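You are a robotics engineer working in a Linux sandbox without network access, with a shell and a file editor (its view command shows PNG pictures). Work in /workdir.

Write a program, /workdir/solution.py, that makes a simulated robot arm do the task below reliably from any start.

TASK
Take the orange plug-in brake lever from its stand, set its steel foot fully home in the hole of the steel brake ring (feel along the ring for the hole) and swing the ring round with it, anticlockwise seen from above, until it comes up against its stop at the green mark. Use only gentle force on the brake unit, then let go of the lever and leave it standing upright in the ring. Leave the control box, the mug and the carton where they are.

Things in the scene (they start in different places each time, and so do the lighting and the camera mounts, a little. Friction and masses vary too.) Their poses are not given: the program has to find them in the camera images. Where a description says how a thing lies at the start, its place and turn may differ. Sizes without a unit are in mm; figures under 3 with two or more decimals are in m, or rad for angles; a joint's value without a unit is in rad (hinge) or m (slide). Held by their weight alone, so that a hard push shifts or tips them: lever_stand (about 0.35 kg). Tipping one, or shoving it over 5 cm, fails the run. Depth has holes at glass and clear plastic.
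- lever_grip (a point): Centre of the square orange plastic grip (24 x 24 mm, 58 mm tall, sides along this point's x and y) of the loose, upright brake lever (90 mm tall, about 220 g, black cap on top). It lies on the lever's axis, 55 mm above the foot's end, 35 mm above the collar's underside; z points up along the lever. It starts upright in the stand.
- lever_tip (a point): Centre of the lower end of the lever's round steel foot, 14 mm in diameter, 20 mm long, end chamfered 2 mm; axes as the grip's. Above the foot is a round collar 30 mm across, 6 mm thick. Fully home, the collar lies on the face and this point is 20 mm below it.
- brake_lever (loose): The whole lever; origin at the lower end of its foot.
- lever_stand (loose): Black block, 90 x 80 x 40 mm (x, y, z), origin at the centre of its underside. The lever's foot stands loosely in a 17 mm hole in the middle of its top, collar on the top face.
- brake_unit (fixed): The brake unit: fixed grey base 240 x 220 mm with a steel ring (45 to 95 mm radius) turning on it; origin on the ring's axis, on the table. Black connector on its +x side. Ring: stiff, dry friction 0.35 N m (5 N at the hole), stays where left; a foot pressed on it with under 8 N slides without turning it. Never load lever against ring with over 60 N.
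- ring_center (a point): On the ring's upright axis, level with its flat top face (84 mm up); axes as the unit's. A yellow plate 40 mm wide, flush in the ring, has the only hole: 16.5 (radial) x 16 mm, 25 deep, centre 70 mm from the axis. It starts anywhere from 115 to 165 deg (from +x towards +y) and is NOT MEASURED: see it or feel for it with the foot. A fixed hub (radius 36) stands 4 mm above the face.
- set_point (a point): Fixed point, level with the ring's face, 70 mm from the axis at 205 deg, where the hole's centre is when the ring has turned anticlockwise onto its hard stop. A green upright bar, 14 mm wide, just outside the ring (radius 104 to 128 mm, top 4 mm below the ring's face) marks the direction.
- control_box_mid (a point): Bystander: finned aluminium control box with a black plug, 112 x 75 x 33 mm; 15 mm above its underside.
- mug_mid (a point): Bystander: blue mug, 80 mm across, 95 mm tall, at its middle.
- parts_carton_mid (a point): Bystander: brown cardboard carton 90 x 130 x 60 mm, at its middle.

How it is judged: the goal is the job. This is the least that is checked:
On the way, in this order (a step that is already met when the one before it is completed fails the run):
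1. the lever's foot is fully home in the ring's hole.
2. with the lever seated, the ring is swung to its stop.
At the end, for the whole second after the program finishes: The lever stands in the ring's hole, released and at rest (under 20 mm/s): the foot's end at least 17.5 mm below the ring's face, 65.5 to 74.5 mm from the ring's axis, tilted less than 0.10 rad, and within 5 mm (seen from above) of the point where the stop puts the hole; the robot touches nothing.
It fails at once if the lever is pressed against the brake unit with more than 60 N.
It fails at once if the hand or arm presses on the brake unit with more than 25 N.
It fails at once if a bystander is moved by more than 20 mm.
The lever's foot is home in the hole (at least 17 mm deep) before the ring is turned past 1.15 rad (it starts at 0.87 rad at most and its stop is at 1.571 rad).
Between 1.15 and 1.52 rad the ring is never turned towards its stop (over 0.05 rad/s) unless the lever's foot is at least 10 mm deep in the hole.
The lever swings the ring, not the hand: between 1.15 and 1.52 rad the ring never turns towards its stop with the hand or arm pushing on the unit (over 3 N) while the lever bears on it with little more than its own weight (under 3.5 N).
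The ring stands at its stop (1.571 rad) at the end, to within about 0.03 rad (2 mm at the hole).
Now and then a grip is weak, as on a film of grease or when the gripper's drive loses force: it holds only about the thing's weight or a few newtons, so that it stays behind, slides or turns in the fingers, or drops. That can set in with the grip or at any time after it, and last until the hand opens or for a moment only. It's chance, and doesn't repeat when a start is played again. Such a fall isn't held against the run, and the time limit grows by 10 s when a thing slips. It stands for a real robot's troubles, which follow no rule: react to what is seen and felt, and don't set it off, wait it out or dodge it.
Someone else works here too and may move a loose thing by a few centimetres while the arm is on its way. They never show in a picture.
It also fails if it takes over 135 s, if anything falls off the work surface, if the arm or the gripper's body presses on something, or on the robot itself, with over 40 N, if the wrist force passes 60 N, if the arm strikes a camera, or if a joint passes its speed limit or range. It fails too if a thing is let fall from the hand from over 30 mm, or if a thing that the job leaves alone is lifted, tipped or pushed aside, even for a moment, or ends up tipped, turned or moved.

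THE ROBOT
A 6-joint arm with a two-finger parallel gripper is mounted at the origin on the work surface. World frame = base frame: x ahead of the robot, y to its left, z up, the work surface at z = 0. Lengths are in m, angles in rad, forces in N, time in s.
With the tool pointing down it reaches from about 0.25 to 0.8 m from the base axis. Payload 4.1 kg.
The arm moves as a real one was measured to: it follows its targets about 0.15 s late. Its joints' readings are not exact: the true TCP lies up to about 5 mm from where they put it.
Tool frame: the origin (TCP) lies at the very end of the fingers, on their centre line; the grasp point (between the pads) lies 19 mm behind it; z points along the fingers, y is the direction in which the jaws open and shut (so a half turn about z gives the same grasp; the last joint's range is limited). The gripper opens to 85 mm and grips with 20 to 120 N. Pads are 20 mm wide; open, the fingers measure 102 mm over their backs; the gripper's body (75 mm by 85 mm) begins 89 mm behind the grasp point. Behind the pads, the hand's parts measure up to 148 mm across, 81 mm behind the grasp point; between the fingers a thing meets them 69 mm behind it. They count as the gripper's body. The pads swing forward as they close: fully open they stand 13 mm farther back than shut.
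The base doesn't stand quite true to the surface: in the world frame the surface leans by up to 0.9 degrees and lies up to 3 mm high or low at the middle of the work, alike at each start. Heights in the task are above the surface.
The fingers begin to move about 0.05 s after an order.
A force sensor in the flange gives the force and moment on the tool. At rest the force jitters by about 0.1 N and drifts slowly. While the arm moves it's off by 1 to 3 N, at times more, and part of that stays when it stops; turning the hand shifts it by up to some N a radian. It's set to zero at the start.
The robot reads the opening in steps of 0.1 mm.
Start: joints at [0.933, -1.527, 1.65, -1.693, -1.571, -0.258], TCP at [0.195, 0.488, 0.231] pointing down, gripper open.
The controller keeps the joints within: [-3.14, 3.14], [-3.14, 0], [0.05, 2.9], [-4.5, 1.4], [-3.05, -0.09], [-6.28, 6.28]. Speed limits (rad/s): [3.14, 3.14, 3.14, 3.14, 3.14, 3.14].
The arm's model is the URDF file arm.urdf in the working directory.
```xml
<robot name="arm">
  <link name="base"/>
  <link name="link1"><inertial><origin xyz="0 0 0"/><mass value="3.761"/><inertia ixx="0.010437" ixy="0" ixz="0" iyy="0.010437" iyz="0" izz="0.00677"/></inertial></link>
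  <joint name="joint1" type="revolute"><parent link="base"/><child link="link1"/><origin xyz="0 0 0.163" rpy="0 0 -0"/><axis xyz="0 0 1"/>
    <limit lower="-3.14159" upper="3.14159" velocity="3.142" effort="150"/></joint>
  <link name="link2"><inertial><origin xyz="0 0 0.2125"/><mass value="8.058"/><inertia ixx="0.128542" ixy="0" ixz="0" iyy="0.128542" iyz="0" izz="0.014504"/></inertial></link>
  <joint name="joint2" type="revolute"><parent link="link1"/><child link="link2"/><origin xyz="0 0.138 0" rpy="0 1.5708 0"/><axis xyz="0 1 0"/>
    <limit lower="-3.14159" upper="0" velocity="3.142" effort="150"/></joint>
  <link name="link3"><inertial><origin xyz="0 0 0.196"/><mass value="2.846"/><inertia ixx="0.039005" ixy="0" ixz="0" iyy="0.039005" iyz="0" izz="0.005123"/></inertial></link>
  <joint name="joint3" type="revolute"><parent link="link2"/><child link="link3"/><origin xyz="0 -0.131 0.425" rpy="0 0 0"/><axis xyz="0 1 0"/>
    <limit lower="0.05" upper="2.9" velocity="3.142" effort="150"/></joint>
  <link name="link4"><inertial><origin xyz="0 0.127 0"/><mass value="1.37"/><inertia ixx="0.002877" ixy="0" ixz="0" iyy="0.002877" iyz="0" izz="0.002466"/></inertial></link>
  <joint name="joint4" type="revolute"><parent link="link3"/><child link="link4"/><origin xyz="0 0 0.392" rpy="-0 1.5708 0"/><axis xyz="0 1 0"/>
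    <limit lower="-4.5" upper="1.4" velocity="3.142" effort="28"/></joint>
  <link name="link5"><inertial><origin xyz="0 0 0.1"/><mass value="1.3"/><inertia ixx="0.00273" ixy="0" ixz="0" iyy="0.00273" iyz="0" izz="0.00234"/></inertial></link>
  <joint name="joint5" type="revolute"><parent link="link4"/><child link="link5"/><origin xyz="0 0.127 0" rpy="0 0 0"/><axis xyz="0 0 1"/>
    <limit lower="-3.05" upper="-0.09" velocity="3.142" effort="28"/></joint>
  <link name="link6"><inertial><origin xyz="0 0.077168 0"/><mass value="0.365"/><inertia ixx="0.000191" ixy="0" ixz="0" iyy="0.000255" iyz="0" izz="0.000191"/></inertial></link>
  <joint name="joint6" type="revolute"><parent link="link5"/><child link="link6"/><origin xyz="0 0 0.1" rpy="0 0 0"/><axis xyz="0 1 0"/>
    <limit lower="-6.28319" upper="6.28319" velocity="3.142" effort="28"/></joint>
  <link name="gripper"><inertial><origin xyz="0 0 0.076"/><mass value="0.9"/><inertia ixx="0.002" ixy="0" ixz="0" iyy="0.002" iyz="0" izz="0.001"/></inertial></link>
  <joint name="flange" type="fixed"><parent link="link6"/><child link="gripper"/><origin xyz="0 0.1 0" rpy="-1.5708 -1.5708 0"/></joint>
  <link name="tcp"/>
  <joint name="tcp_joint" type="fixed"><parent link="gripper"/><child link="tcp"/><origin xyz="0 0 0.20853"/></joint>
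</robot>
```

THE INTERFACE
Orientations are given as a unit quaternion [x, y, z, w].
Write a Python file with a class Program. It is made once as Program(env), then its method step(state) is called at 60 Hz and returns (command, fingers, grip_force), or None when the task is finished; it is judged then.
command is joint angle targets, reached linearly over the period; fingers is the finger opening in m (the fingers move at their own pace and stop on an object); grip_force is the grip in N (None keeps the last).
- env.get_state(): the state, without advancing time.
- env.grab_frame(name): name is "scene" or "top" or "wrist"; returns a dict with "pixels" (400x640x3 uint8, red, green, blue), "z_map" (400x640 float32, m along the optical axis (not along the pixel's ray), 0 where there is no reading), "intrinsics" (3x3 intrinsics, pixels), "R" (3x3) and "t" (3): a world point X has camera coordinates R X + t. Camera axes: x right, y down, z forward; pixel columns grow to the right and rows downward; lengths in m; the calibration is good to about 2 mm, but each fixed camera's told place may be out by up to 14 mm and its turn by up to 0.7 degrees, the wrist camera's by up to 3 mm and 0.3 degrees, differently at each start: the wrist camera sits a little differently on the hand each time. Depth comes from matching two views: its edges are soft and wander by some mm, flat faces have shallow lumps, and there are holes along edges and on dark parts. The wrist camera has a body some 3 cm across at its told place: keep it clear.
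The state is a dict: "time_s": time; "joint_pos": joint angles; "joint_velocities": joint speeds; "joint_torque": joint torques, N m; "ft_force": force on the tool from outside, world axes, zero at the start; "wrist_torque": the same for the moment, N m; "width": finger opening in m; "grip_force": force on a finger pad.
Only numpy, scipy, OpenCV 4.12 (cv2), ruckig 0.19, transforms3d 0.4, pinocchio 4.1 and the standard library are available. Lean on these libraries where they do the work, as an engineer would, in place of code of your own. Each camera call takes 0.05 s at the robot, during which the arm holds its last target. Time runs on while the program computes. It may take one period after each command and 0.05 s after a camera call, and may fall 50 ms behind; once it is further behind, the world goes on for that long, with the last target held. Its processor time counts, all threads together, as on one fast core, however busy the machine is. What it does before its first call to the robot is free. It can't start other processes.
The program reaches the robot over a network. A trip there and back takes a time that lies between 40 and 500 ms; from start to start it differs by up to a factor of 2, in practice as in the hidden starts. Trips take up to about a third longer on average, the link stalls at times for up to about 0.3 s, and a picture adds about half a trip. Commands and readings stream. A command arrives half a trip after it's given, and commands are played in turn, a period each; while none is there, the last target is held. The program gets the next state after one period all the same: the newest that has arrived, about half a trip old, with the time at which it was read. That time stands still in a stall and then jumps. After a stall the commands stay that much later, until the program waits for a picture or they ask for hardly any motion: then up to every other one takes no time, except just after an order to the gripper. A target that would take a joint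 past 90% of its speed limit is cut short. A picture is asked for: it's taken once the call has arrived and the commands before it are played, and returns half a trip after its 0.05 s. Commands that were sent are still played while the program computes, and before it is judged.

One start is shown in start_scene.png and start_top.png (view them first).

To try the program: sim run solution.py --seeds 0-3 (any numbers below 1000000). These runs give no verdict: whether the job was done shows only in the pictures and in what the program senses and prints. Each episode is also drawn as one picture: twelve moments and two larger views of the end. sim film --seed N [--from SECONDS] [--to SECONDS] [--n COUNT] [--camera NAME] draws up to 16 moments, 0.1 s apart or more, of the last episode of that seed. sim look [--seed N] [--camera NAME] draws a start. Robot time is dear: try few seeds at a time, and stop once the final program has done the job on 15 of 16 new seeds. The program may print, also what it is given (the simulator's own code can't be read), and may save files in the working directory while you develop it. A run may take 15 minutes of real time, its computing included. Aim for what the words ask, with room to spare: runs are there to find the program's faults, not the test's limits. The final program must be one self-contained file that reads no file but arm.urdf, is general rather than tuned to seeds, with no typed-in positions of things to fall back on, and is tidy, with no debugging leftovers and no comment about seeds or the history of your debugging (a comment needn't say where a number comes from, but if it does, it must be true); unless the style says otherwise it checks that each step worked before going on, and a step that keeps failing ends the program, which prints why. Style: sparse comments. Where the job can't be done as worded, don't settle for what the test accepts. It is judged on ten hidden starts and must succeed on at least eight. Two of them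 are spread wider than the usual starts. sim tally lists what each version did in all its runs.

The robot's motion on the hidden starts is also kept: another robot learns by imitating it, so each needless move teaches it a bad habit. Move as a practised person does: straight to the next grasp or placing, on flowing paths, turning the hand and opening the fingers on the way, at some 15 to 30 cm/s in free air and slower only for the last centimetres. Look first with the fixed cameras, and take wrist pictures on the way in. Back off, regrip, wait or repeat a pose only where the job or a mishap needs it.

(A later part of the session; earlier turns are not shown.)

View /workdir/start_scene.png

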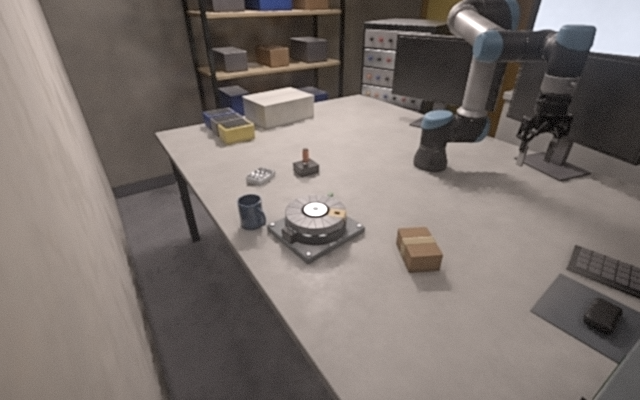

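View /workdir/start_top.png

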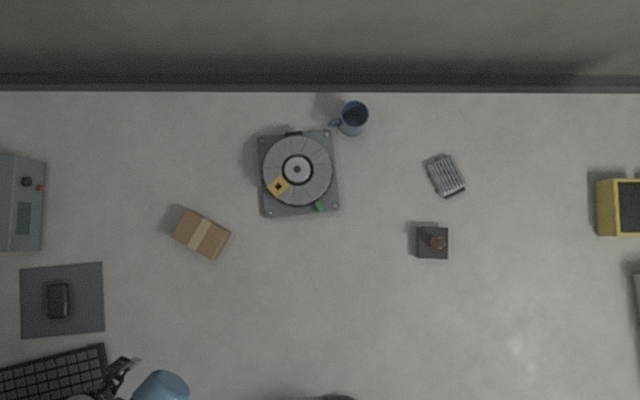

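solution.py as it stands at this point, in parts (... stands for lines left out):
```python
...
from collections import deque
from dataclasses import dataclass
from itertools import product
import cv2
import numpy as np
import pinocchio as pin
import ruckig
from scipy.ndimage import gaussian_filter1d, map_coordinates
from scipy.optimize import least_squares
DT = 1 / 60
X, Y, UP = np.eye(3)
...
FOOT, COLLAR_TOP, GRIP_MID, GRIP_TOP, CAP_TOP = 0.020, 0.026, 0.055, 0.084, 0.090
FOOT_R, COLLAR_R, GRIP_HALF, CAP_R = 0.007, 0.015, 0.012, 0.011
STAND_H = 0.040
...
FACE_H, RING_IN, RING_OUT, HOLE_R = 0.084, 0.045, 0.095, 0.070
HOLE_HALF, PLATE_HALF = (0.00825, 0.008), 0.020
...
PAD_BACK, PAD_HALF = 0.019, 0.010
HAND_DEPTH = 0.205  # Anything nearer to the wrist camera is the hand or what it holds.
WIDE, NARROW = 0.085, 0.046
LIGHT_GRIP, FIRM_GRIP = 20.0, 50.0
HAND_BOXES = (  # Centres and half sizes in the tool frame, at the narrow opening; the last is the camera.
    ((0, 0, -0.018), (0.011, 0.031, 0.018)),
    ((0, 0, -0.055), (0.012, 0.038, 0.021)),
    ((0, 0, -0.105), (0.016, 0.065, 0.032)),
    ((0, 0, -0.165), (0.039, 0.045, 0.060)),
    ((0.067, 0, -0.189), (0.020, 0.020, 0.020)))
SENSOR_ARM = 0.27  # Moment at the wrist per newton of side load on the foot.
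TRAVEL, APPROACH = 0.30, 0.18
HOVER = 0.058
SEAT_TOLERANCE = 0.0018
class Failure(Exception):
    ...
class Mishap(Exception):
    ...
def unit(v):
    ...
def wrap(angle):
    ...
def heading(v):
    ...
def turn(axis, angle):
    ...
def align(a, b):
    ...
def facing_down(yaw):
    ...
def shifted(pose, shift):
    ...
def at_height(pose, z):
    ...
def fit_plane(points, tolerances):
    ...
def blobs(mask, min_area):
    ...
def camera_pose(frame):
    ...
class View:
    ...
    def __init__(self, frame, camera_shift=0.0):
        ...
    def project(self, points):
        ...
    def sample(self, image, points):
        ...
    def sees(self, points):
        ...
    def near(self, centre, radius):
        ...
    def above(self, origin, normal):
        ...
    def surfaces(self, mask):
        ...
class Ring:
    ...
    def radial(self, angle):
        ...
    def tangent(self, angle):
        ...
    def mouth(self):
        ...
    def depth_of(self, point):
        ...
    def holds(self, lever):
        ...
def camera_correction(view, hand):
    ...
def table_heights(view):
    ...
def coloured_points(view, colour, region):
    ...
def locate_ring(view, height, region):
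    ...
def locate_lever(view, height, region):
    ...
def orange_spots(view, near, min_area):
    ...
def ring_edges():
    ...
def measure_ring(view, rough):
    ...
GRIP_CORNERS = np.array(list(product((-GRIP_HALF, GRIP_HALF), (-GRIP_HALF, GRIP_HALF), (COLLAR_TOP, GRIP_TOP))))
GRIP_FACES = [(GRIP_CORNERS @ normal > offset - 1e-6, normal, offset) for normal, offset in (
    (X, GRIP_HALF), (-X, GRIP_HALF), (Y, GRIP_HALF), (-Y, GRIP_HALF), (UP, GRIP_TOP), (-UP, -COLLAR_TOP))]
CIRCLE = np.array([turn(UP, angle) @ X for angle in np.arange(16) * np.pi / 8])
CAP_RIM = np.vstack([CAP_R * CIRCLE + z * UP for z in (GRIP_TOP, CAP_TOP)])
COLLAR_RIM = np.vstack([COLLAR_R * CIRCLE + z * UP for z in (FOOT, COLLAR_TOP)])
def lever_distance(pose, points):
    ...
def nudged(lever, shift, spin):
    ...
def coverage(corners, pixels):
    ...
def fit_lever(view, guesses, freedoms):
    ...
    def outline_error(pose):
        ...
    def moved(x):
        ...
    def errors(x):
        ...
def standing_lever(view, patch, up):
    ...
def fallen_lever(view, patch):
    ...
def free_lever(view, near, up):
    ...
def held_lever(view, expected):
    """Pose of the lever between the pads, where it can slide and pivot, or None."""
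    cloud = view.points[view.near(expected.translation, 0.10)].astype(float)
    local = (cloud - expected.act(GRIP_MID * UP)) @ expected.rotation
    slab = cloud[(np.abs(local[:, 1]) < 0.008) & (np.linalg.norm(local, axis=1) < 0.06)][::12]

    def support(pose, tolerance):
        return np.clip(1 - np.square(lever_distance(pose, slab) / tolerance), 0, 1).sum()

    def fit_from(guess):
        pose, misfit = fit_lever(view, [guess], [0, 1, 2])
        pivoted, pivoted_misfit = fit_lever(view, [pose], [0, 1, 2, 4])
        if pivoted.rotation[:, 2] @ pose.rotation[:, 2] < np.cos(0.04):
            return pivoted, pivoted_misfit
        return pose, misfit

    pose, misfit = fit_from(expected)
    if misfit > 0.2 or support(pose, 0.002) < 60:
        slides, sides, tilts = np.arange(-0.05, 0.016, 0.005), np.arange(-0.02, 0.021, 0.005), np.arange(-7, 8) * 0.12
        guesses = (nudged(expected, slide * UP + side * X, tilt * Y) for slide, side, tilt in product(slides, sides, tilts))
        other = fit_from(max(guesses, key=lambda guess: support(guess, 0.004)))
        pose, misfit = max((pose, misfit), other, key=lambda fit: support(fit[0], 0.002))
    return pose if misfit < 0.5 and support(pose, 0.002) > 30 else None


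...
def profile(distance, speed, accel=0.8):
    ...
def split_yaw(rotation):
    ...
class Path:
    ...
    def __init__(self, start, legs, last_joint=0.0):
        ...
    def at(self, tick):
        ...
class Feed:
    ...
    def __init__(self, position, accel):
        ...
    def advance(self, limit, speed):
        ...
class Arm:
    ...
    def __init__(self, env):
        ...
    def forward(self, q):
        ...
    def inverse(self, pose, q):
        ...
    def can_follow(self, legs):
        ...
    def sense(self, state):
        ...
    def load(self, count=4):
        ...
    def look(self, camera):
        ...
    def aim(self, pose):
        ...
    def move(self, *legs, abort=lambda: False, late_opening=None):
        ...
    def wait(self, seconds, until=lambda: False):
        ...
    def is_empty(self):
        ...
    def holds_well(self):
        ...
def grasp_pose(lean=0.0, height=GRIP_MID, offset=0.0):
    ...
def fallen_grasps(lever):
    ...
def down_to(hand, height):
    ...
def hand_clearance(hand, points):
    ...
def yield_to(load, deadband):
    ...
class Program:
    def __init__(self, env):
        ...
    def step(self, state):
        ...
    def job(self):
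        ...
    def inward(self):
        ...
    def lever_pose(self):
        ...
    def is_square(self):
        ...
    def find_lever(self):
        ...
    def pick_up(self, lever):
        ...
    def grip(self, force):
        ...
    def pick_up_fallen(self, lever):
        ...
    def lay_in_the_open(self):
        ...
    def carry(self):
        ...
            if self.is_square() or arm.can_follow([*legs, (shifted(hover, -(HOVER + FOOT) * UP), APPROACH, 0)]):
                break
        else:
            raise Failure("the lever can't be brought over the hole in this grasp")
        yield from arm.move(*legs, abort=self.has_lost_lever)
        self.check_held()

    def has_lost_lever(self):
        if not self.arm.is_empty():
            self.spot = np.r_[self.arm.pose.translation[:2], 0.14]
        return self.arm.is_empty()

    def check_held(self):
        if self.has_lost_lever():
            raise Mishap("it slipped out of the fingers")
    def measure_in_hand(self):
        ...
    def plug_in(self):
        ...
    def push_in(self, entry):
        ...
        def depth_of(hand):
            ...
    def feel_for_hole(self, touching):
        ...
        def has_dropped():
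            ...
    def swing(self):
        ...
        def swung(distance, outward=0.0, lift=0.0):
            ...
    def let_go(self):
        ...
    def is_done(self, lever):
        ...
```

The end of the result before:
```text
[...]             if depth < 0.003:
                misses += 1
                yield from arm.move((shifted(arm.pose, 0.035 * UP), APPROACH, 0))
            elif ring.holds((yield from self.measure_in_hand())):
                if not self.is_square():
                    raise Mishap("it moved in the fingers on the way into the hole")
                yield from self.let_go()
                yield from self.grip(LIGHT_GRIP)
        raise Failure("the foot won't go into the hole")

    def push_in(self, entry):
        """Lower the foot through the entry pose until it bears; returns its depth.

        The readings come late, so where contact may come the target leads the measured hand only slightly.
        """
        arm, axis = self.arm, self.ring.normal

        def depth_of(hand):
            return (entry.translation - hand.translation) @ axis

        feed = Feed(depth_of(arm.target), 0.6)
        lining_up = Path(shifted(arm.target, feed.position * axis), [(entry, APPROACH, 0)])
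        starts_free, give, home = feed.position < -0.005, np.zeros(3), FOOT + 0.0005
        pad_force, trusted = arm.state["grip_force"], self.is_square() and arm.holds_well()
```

```bash
cd /workdir; python - <<'E'
s=open('solution.py').read()
a=s.index("        slides, sides, tilts ="); b=s.index("        other = fit_from")
s=s[:a]+'''        grid = product(np.arange(-0.05, 0.016, 0.005), np.arange(-0.02, 0.021, 0.005), np.arange(-7, 8) * 0.12)
        guesses = (nudged(expected, slide * UP + side * X, tilt * Y) for slide, side, tilt in grid)
'''+s[b:]
s=s.replace('''    def has_lost_lever(self):
''','''    def has_lost_lever(self):
        """Also notes where it was last held, to look there first."""
''')
open('solution.py','w').write(s)
E
cat > inj_weak.py <<'E'

_Dev=Program
class Program(_Dev):
    k=0; j=0
    def __init__(s,env):
        _Dev.__init__(s,env); f=s.push_in
        def g(e):
            d=yield from f(e); s.j+=1
            return 0.0222 if s.j==1 else d
        s.push_in=g
    def step(s,st):
        if s.phase=='swing':
            s.k+=1
            if 60<s.k<63: st=dict(st,grip_force=5.)
        return _Dev.step(s,st)
E
mv data/run_* old/; cat solution.py devtail.py inj_weak.py > dev_weak.py; sim run dev_weak.py --seeds 34 | grep -v drawn; sed -n '900,1001p' solution.py
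```

```text
seed 34: ran (35.38 s, 0.9 s of it while the program computed)
  peaks (forces smoothed over 0.04 s; joint_speed as a share of its limit): {'wrist_N': 16.37, 'joint_speed': 0.4}
  printed:
    4.0 find_lever [ 0.4112 -0.1577  0.0176] axis [0. 0. 1.] off [-1.2277  4.0324]
    6.4 grip lean 0 [ 0.  0. 36.] 0.02343
    8.8 measure_in_hand grasp [ 0.3121 -0.0323 35.8841] tilt -0.0 cam [2.4701 1.2875] ring [0.5697 0.1145 0.0829] swing 75
    12.8 push_in 19.22 peak [ 4.9  0.3 15.8] past stop -92.1
    The foot did not seat as expected (22.2 mm down); looking again.
    12.8 measure_in_hand grasp [ 0.3204  0.0726 35.8649] tilt -0.0 cam [2.4701 1.2875] ring [0.5702 0.1146 0.0832] swing 75
    15.1 grip lean 0 [ 0.3204  0.0726 35.8649] 0.02343
    15.1 measure_in_hand grasp [ 0.6588 -0.0888 36.0061] tilt -0.0 cam [2.4701 1.2875] ring [0.5703 0.1147 0.0832] swing 75
    Taking the lever afresh: the grip gave way during the swing
    19.4 find_lever [0.5003 0.1256 0.0637] axis [0.0062 0.0023 1.    ] off [-13.2333 -30.1716]
    19.4 check False depth 19.4 r 70.4 ang -0.6853
    22.1 grip lean 0 [ 0.  0. 36.] 0.02343
    22.1 measure_in_hand grasp [ 0.1237  0.1229 36.3828] tilt -0.0 cam [2.4701 1.2875] ring [0.5702 0.115  0.0829] swing 40
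    Taking the lever afresh: the grip gave way during the swing
    24.6 find_lever [0.5001 0.1241 0.0631] axis [0.0044 0.0037 1.    ] off [-0.8285 -1.2679]
    24.6 check False depth 19.7 r 70.5 ang -0.6908
    27.2 grip lean 0 [ 0.  0. 36.] 0.02332
    27.2 measure_in_hand grasp [-0.3105  0.1418 35.9052] tilt -0.0 cam [2.4701 1.2875] ring [0.5701 0.115  0.0829] swing 39
    31.2 swing None peak [ 9.1 11.9  7.4] past stop 1.8
    32.9 find_lever [0.51   0.0782 0.0628] axis [0.0047 0.004  1.    ] off [-0.4943 -0.1882]
    32.9 check True depth 19.7 r 70.2 ang -0.0050
    Done: the lever stands in the ring, and the ring is at its stop.
    data/run_1799222588.176.pkl
1 run
        starts_free, give, home = feed.position < -0.005, np.zeros(3), FOOT + 0.0005
        pad_force, trusted = arm.state["grip_force"], self.is_square() and arm.holds_well()
        for tick in range(1200):
            self.check_held()
            # A slip shows in the pad force; the collar may then meet the face early.
            trusted = trusted and abs(arm.state["grip_force"] - pad_force) < 1.5
            depth = depth_of(arm.pose)
            if starts_free and depth < -0.0015 and (tick < 15 or abs(arm.load()[2] - self.unloaded[2]) < 2.5):
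                self.unloaded = arm.load(min(15, tick + 1))
            load = arm.load() - self.unloaded
            at_bottom = depth > FOOT - SEAT_TOLERANCE
            if load[2] > (3.5 if at_bottom else 10.0) or depth > FOOT + SEAT_TOLERANCE:
                break
            if tick < lining_up.ticks:
                limit = -0.004 if starts_free else feed.position
            elif at_bottom:
                limit = max(home, depth + 0.0009)
            elif trusted and depth > 0.0005 and load[2] < 1.8:
                limit = home
            else:
                limit = min(max(depth, 0.0) + 0.0025, home)
            give[:2] += yield_to(load[:2], 1.0) * (depth > 0)
            position = feed.advance(limit, APPROACH if feed.position < 0 else 0.035)
            arm.aim(shifted(lining_up.at(tick + 1), give - position * axis))
            yield
        yield from arm.move((shifted(arm.target, (feed.position - depth) * axis), 0.02, 0))
        return depth

    def feel_for_hole(self, touching):
        """Slide the foot lightly along the ring until it loses its support; returns the entry pose there."""
        arm, ring = self.arm, self.ring
        along, across = ring.tangent(ring.hole), ring.radial(ring.hole)
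        yield from arm.wait(0.8)
        pressed = shifted(arm.target, (arm.load(10)[2] - self.unloaded[2] - 4.5) / 12000 * ring.normal)
        yield from arm.move((pressed, 0.02, 0))
        yield from arm.wait(0.8)
        trail = []

        def has_dropped():
            trail.append(arm.pose.translation)
            return arm.load()[2] - self.unloaded[2] < 1.0

        for offset, side in ((0, 1), (0, -1), (0.004, -1), (0.004, 1), (-0.004, 1), (-0.004, -1)):
            end = shifted(pressed, offset * across + side * 0.010 * along)
            start = len(trail)
            if not (yield from arm.move((end, 0.008, 0), abort=has_dropped)):
                found = trail[-1] + 0.0015 * unit(trail[-1] - trail[max(start - 1, len(trail) - 20, 0)] + 1e-9)
                return shifted(touching, (found - touching.translation) * [1, 1, 0])
        return None

    def swing(self):
        """Lead the seated lever round the ring's axis until the stop is felt."""
        arm, ring = self.arm, self.ring
        lever = arm.target * self.grasp.inverse()
        twist = wrap(self.inward() - heading(lever.rotation[:, 0]))
        if abs(twist) > 0.2:
            square = pin.SE3(turn(ring.normal, twist) @ lever.rotation, lever.translation)
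            yield from arm.move((square * self.grasp, APPROACH, 0))
        seated, first = arm.target, heading(lever.translation - ring.centre)
        arm.grip_force = FIRM_GRIP

        def swung(distance, outward=0.0, lift=0.0):
            rotation = turn(ring.normal, distance / HOLE_R)
            offset = seated.translation - ring.centre + outward * ring.radial(first) + lift * ring.normal
            return pin.SE3(rotation @ seated.rotation, ring.centre + rotation @ offset)

        goal = wrap(ring.stop - first) * HOLE_R
        feed, give, drag = Feed(0.0, 0.15), np.zeros(2), np.inf
        for _ in range(900):
            angle = heading(self.lever_pose().translation - ring.centre)
            done = wrap(angle - first) * HOLE_R
            ring.hole = angle
            self.spot = ring.mouth() + (CAP_TOP - FOOT) * UP
            load = arm.load() - self.unloaded
            resistance = -load @ ring.tangent(angle)
            if done > 0.004:
                drag = min(drag, resistance)
            if done > goal - 0.003 and resistance > np.clip(drag, 4.0, 9.0) + 3.0:
                break
            if not arm.holds_well():
                raise Mishap("the grip gave way during the swing")
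            if np.linalg.norm(load) > 25 or done > goal + 0.008:
                yield from arm.move((arm.pose, 0.02, 0))
                raise Mishap("the stop was not felt where it should be")
            give += yield_to(np.array([load @ ring.radial(angle), max(load[2], 0.0)]), np.array([1.5, 5.0]))
            arm.aim(swung(feed.advance(max(goal + 0.0027, done + 0.002), 0.06), *give))
            yield
        yield from arm.move((swung(done - 0.001, *give), 0.02, 0))

    def let_go(self):
        arm = self.arm
        arm.opening = WIDE if self.grasp.rotation[2, 2] < -0.9 or arm.is_empty() else NARROW
        if not (yield from arm.wait(2.5, lambda: arm.state["width"] > 0.034)):
            raise Failure("the fingers won't open")

    def is_done(self, lever):
        on_ring = np.linalg.norm((lever.translation - self.ring.centre)[:2]) < RING_OUT
        ring = measure_ring(self.view, self.ring) if on_ring else None
        if ring is None:
            return False
        self.ring = ring
        return (ring.holds(lever) and ring.depth_of(lever.translation) > FOOT - 0.0015
```

```bash
cd /workdir; python - <<'E'
s=open('solution.py').read()
a="            ring.hole = angle\n"
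assert a in s
s=s.replace(a,"            ring.hole = first + feed.position / HOLE_R\n")
open('solution.py','w').write(s)
import pickle,glob
fr,log,ev=pickle.load(open(glob.glob('data/run_*')[0],'rb'))
print([(round(l['st']['time_s'],1),round(l['st']['grip_force'],1),round(l['st']['width'],4)) for l in log if 21.9<l['st']['time_s']<23.4][::4])
E
sim run solution.py --seeds 100-107
```

```text
[(21.9, 0.0, 0.0429), (22.0, 0.0, 0.0329), (22.0, 0.0, 0.0278), (22.9, 5.0, 0.0234), (23.1, 22.5, 0.0234), (23.1, 22.5, 0.0234), (23.2, 22.5, 0.0234), (23.2, 22.5, 0.0234), (23.4, 22.5, 0.0234)]
seed 100: ran (19.1 s, 0.3 s of it while the program computed)
  peaks (forces smoothed over 0.04 s; joint_speed as a share of its limit): {'wrist_N': 10.22, 'joint_speed': 0.3}
  printed:
    Done: the lever stands in the ring, and the ring is at its stop.
seed 101: ran (17.72 s, 0.19 s of it while the program computed)
  peaks (forces smoothed over 0.04 s; joint_speed as a share of its limit): {'wrist_N': 11.39, 'joint_speed': 0.45}
  printed:
    Done: the lever stands in the ring, and the ring is at its stop.
seed 102: ran (23.58 s, 0.24 s of it while the program computed)
  peaks (forces smoothed over 0.04 s; joint_speed as a share of its limit): {'wrist_N': 9.99, 'joint_speed': 0.42}
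  printed:
    Taking the lever afresh: it slipped out of the fingers
    Done: the lever stands in the ring, and the ring is at its stop.
seed 103: ran (32.79 s, 0.06 s of it while the program computed)
  peaks (forces smoothed over 0.04 s; joint_speed as a share of its limit): {'wrist_N': 11.09, 'joint_speed': 0.37}
  printed:
    Taking the lever afresh: it slipped out of the fingers
    Taking the lever afresh: it slipped out of the fingers
    Done: the lever stands in the ring, and the ring is at its stop.
seed 104: ran (19.79 s, 0.12 s of it while the program computed)
  peaks (forces smoothed over 0.04 s; joint_speed as a share of its limit): {'wrist_N': 11.06, 'joint_speed': 0.32}
  printed:
    Done: the lever stands in the ring, and the ring is at its stop.
seed 105: ran (20.54 s, 0.14 s of it while the program computed)
  peaks (forces smoothed over 0.04 s; joint_speed as a share of its limit): {'wrist_N': 15.9, 'joint_speed': 0.31}
  printed:
    Done: the lever stands in the ring, and the ring is at its stop.
seed 106: ran (19.68 s, 0.17 s of it while the program computed)
  peaks (forces smoothed over 0.04 s; joint_speed as a share of its limit): {'wrist_N': 10.64, 'joint_speed': 0.31}
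  printed:
    Done: the lever stands in the ring, and the ring is at its stop.
seed 107: ran (18.15 s, 0.08 s of it while the program computed)
  peaks (forces smoothed over 0.04 s; joint_speed as a share of its limit): {'wrist_N': 13.92, 'joint_speed': 0.31}
  printed:
    Done: the lever stands in the ring, and the ring is at its stop.
seed 100 drawn, picture: /workdir/pics/film_64_100.png
seed 101 drawn, picture: /workdir/pics/film_64_101.png
seed 102 drawn, picture: /workdir/pics/film_64_102.png
seed 103 drawn, picture: /workdir/pics/film_64_103.png
seed 104 drawn, picture: /workdir/pics/film_64_104.png
seed 105 drawn, picture: /workdir/pics/film_64_105.png
seed 106 drawn, picture: /workdir/pics/film_64_106.png
seed 107 drawn, picture: /workdir/pics/film_64_107.png
8 run
```

```bash
cd /workdir; sim run solution.py --seeds 108-115
```

View /workdir/pics/film_64_103.png

```text
seed 108: ran (19.84 s, 0.23 s of it while the program computed)
  peaks (forces smoothed over 0.04 s; joint_speed as a share of its limit): {'wrist_N': 10.24, 'joint_speed': 0.32}
  printed:
    Done: the lever stands in the ring, and the ring is at its stop.
seed 109: ran (20.12 s, 0.17 s of it while the program computed)
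  peaks (forces smoothed over 0.04 s; joint_speed as a share of its limit): {'wrist_N': 11.95, 'joint_speed': 0.31}
  printed:
    Done: the lever stands in the ring, and the ring is at its stop.
seed 110: ran (20.96 s, 0.13 s of it while the program computed)
  peaks (forces smoothed over 0.04 s; joint_speed as a share of its limit): {'wrist_N': 10.59, 'joint_speed': 0.37}
  printed:
    Done: the lever stands in the ring, and the ring is at its stop.
seed 111: ran (23.2 s, 0.28 s of it while the program computed)
  peaks (forces smoothed over 0.04 s; joint_speed as a share of its limit): {'wrist_N': 13.04, 'joint_speed': 0.43}
  printed:
    Taking the lever afresh: it slipped out of the fingers
    Done: the lever stands in the ring, and the ring is at its stop.
seed 112: ran (19.76 s)
  peaks (forces smoothed over 0.04 s; joint_speed as a share of its limit): {'wrist_N': 10.12, 'joint_speed': 0.31}
  printed:
    Done: the lever stands in the ring, and the ring is at its stop.
seed 113: ran (18.24 s, 0.09 s of it while the program computed)
  peaks (forces smoothed over 0.04 s; joint_speed as a share of its limit): {'wrist_N': 9.65, 'joint_speed': 0.35}
  printed:
    Done: the lever stands in the ring, and the ring is at its stop.
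seed 114: ran (17.79 s, 0.18 s of it while the program computed)
  peaks (forces smoothed over 0.04 s; joint_speed as a share of its limit): {'wrist_N': 10.62, 'joint_speed': 0.3}
  printed:
    Done: the lever stands in the ring, and the ring is at its stop.
seed 115: ran (18.87 s)
  peaks (forces smoothed over 0.04 s; joint_speed as a share of its limit): {'wrist_N': 13.65, 'joint_speed': 0.31}
  printed:
    Done: the lever stands in the ring, and the ring is at its stop.
seed 108 drawn, picture: /workdir/pics/film_72_108.png
seed 109 drawn, picture: /workdir/pics/film_72_109.png
seed 110 drawn, picture: /workdir/pics/film_72_110.png
seed 111 drawn, picture: /workdir/pics/film_72_111.png
seed 112 drawn, picture: /workdir/pics/film_72_112.png
seed 113 drawn, picture: /workdir/pics/film_72_113.png
seed 114 drawn, picture: /workdir/pics/film_72_114.png
seed 115 drawn, picture: /workdir/pics/film_72_115.png
8 run
```

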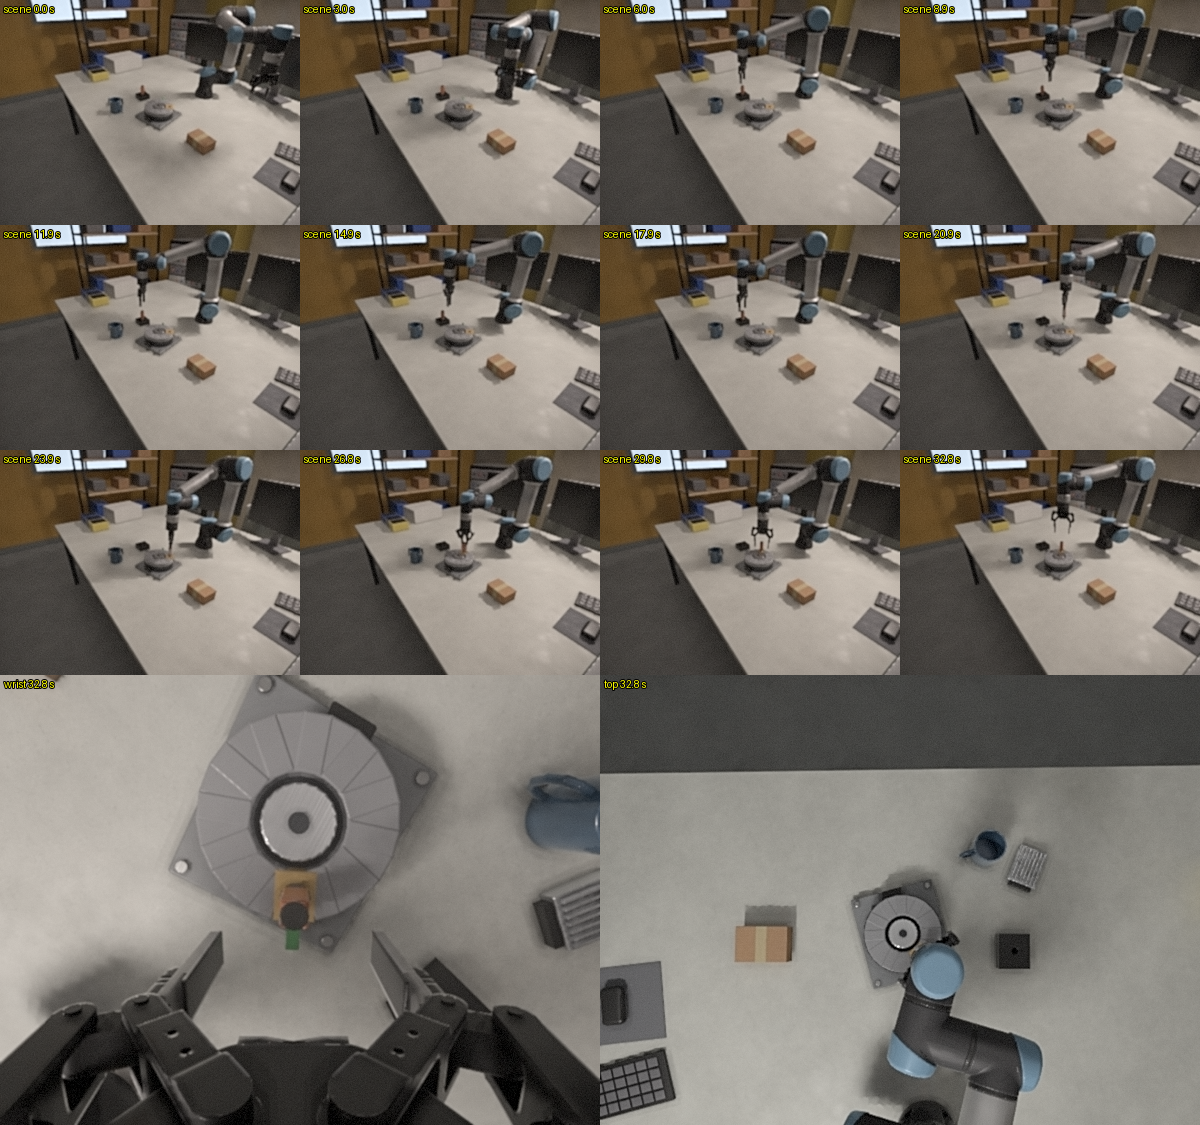

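```bash
cd /workdir; python - <<'E'
import cv2,glob,numpy as np
fs=sorted(glob.glob('pics/film_64_*')+glob.glob('pics/film_72_*'),key=lambda f:f[-7:])
t=[]
for f in fs:
    i=cv2.imread(f)[675:]; x=np.hstack([i[100:310,210:390],cv2.resize(i[60:400,680:1100],(260,210))]); cv2.putText(x,f[-7:-4],(2,14),0,.5,(0,255,255)); t.append(x)
cv2.imwrite('/tmp/ends.png',np.vstack([np.hstack(t[k:k+4]) for k in range(0,16,4)]))
E
mkdir -p /tmp/dev; mv an*.py dev*.py inj_*.py part_*.py probe*.py plot.py m*.png p.png p0.png p1.png data old /tmp/dev/; rm -rf __pycache__; ls; sim tally | tail -8; grep -n -i "seed\|debug" solution.py; awk 'length>120' solution.py
```

View /tmp/ends.png

```text
arm.urdf
pics
solution.py
start_scene.png
start_top.png
version 10, dev_fuse.py: 1 runs, on seeds 12; peak wrist force 56 N, highest fall 0 mm, largest shift of a thing to be left alone 0 mm
version 11, dev_drop.py: 2 runs, on seeds 7,9; peak wrist force 17 N, highest fall 102 mm, largest shift of a thing to be left alone 0 mm
version 12, dev_drop.py: 6 runs, on seeds 9,13-17; peak wrist force 17 N, highest fall 102 mm, largest shift of a thing to be left alone 0 mm
version 13, dev.py: 8 runs, on seeds 20-27; peak wrist force 12 N, highest fall 0 mm, largest shift of a thing to be left alone 0 mm
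version 14, dev_move.py: 3 runs, on seeds 30-32; peak wrist force 12 N, highest fall 0 mm, largest shift of a thing to be left alone 0 mm
version 15, dev_late.py: 1 runs, on seeds 33; peak wrist force 24 N, highest fall 0 mm, largest shift of a thing to be left alone 16 mm
version 16, dev_weak.py: 1 runs, on seeds 34; peak wrist force 16 N, highest fall 0 mm, largest shift of a thing to be left alone 0 mm
version 17, solution.py as it stands: 16 runs, on seeds 100-115; peak wrist force 16 N, highest fall 0 mm, largest shift of a thing to be left alone 0 mm
```

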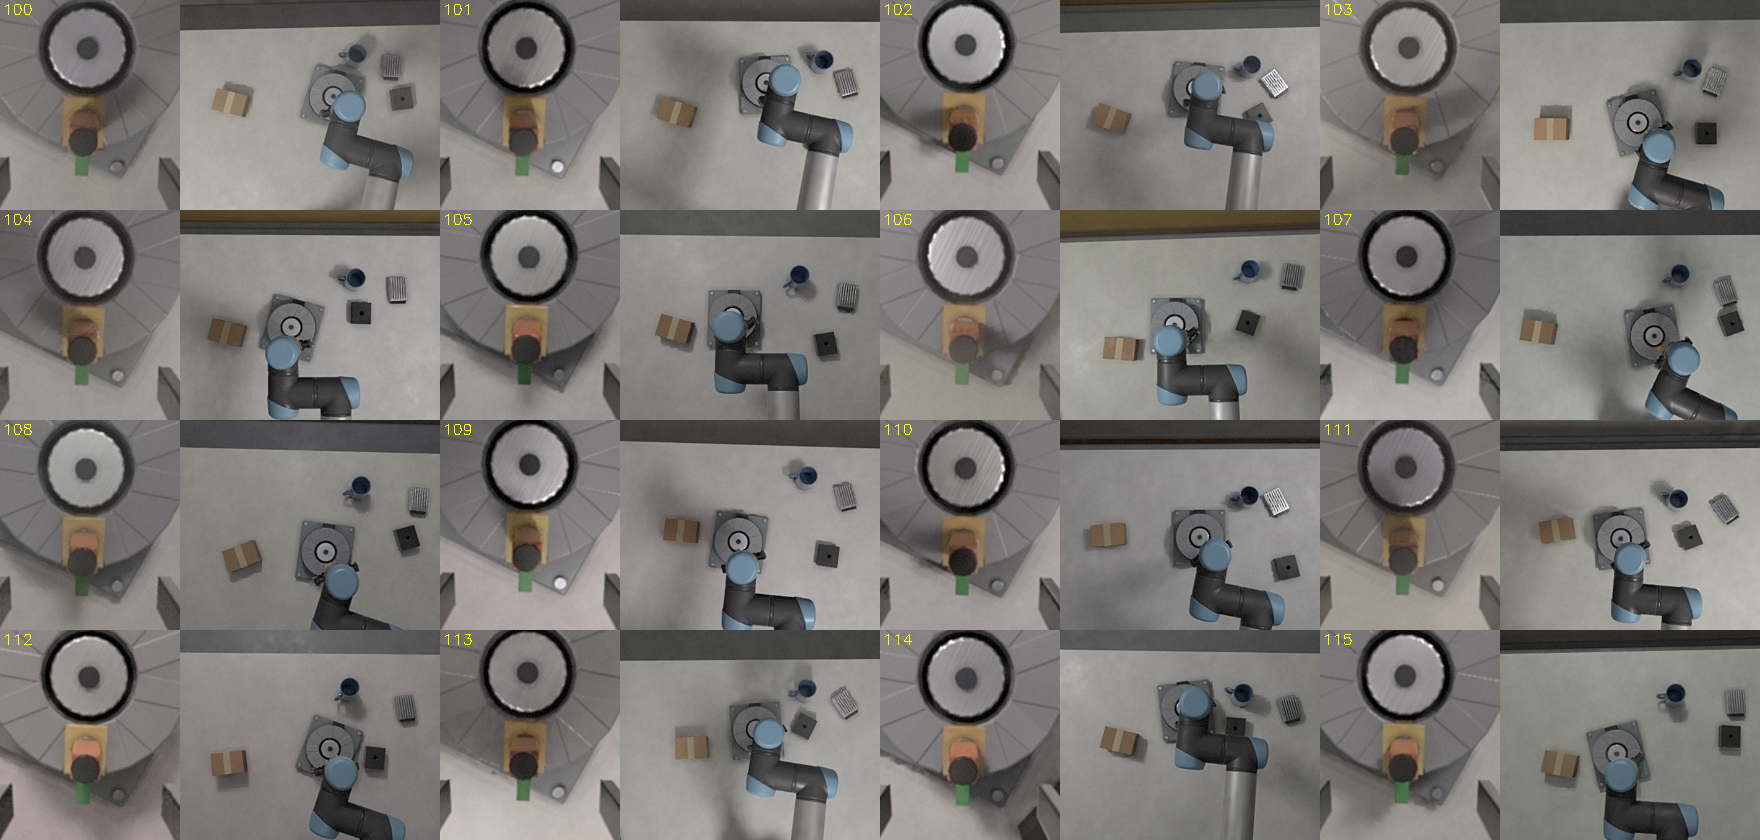

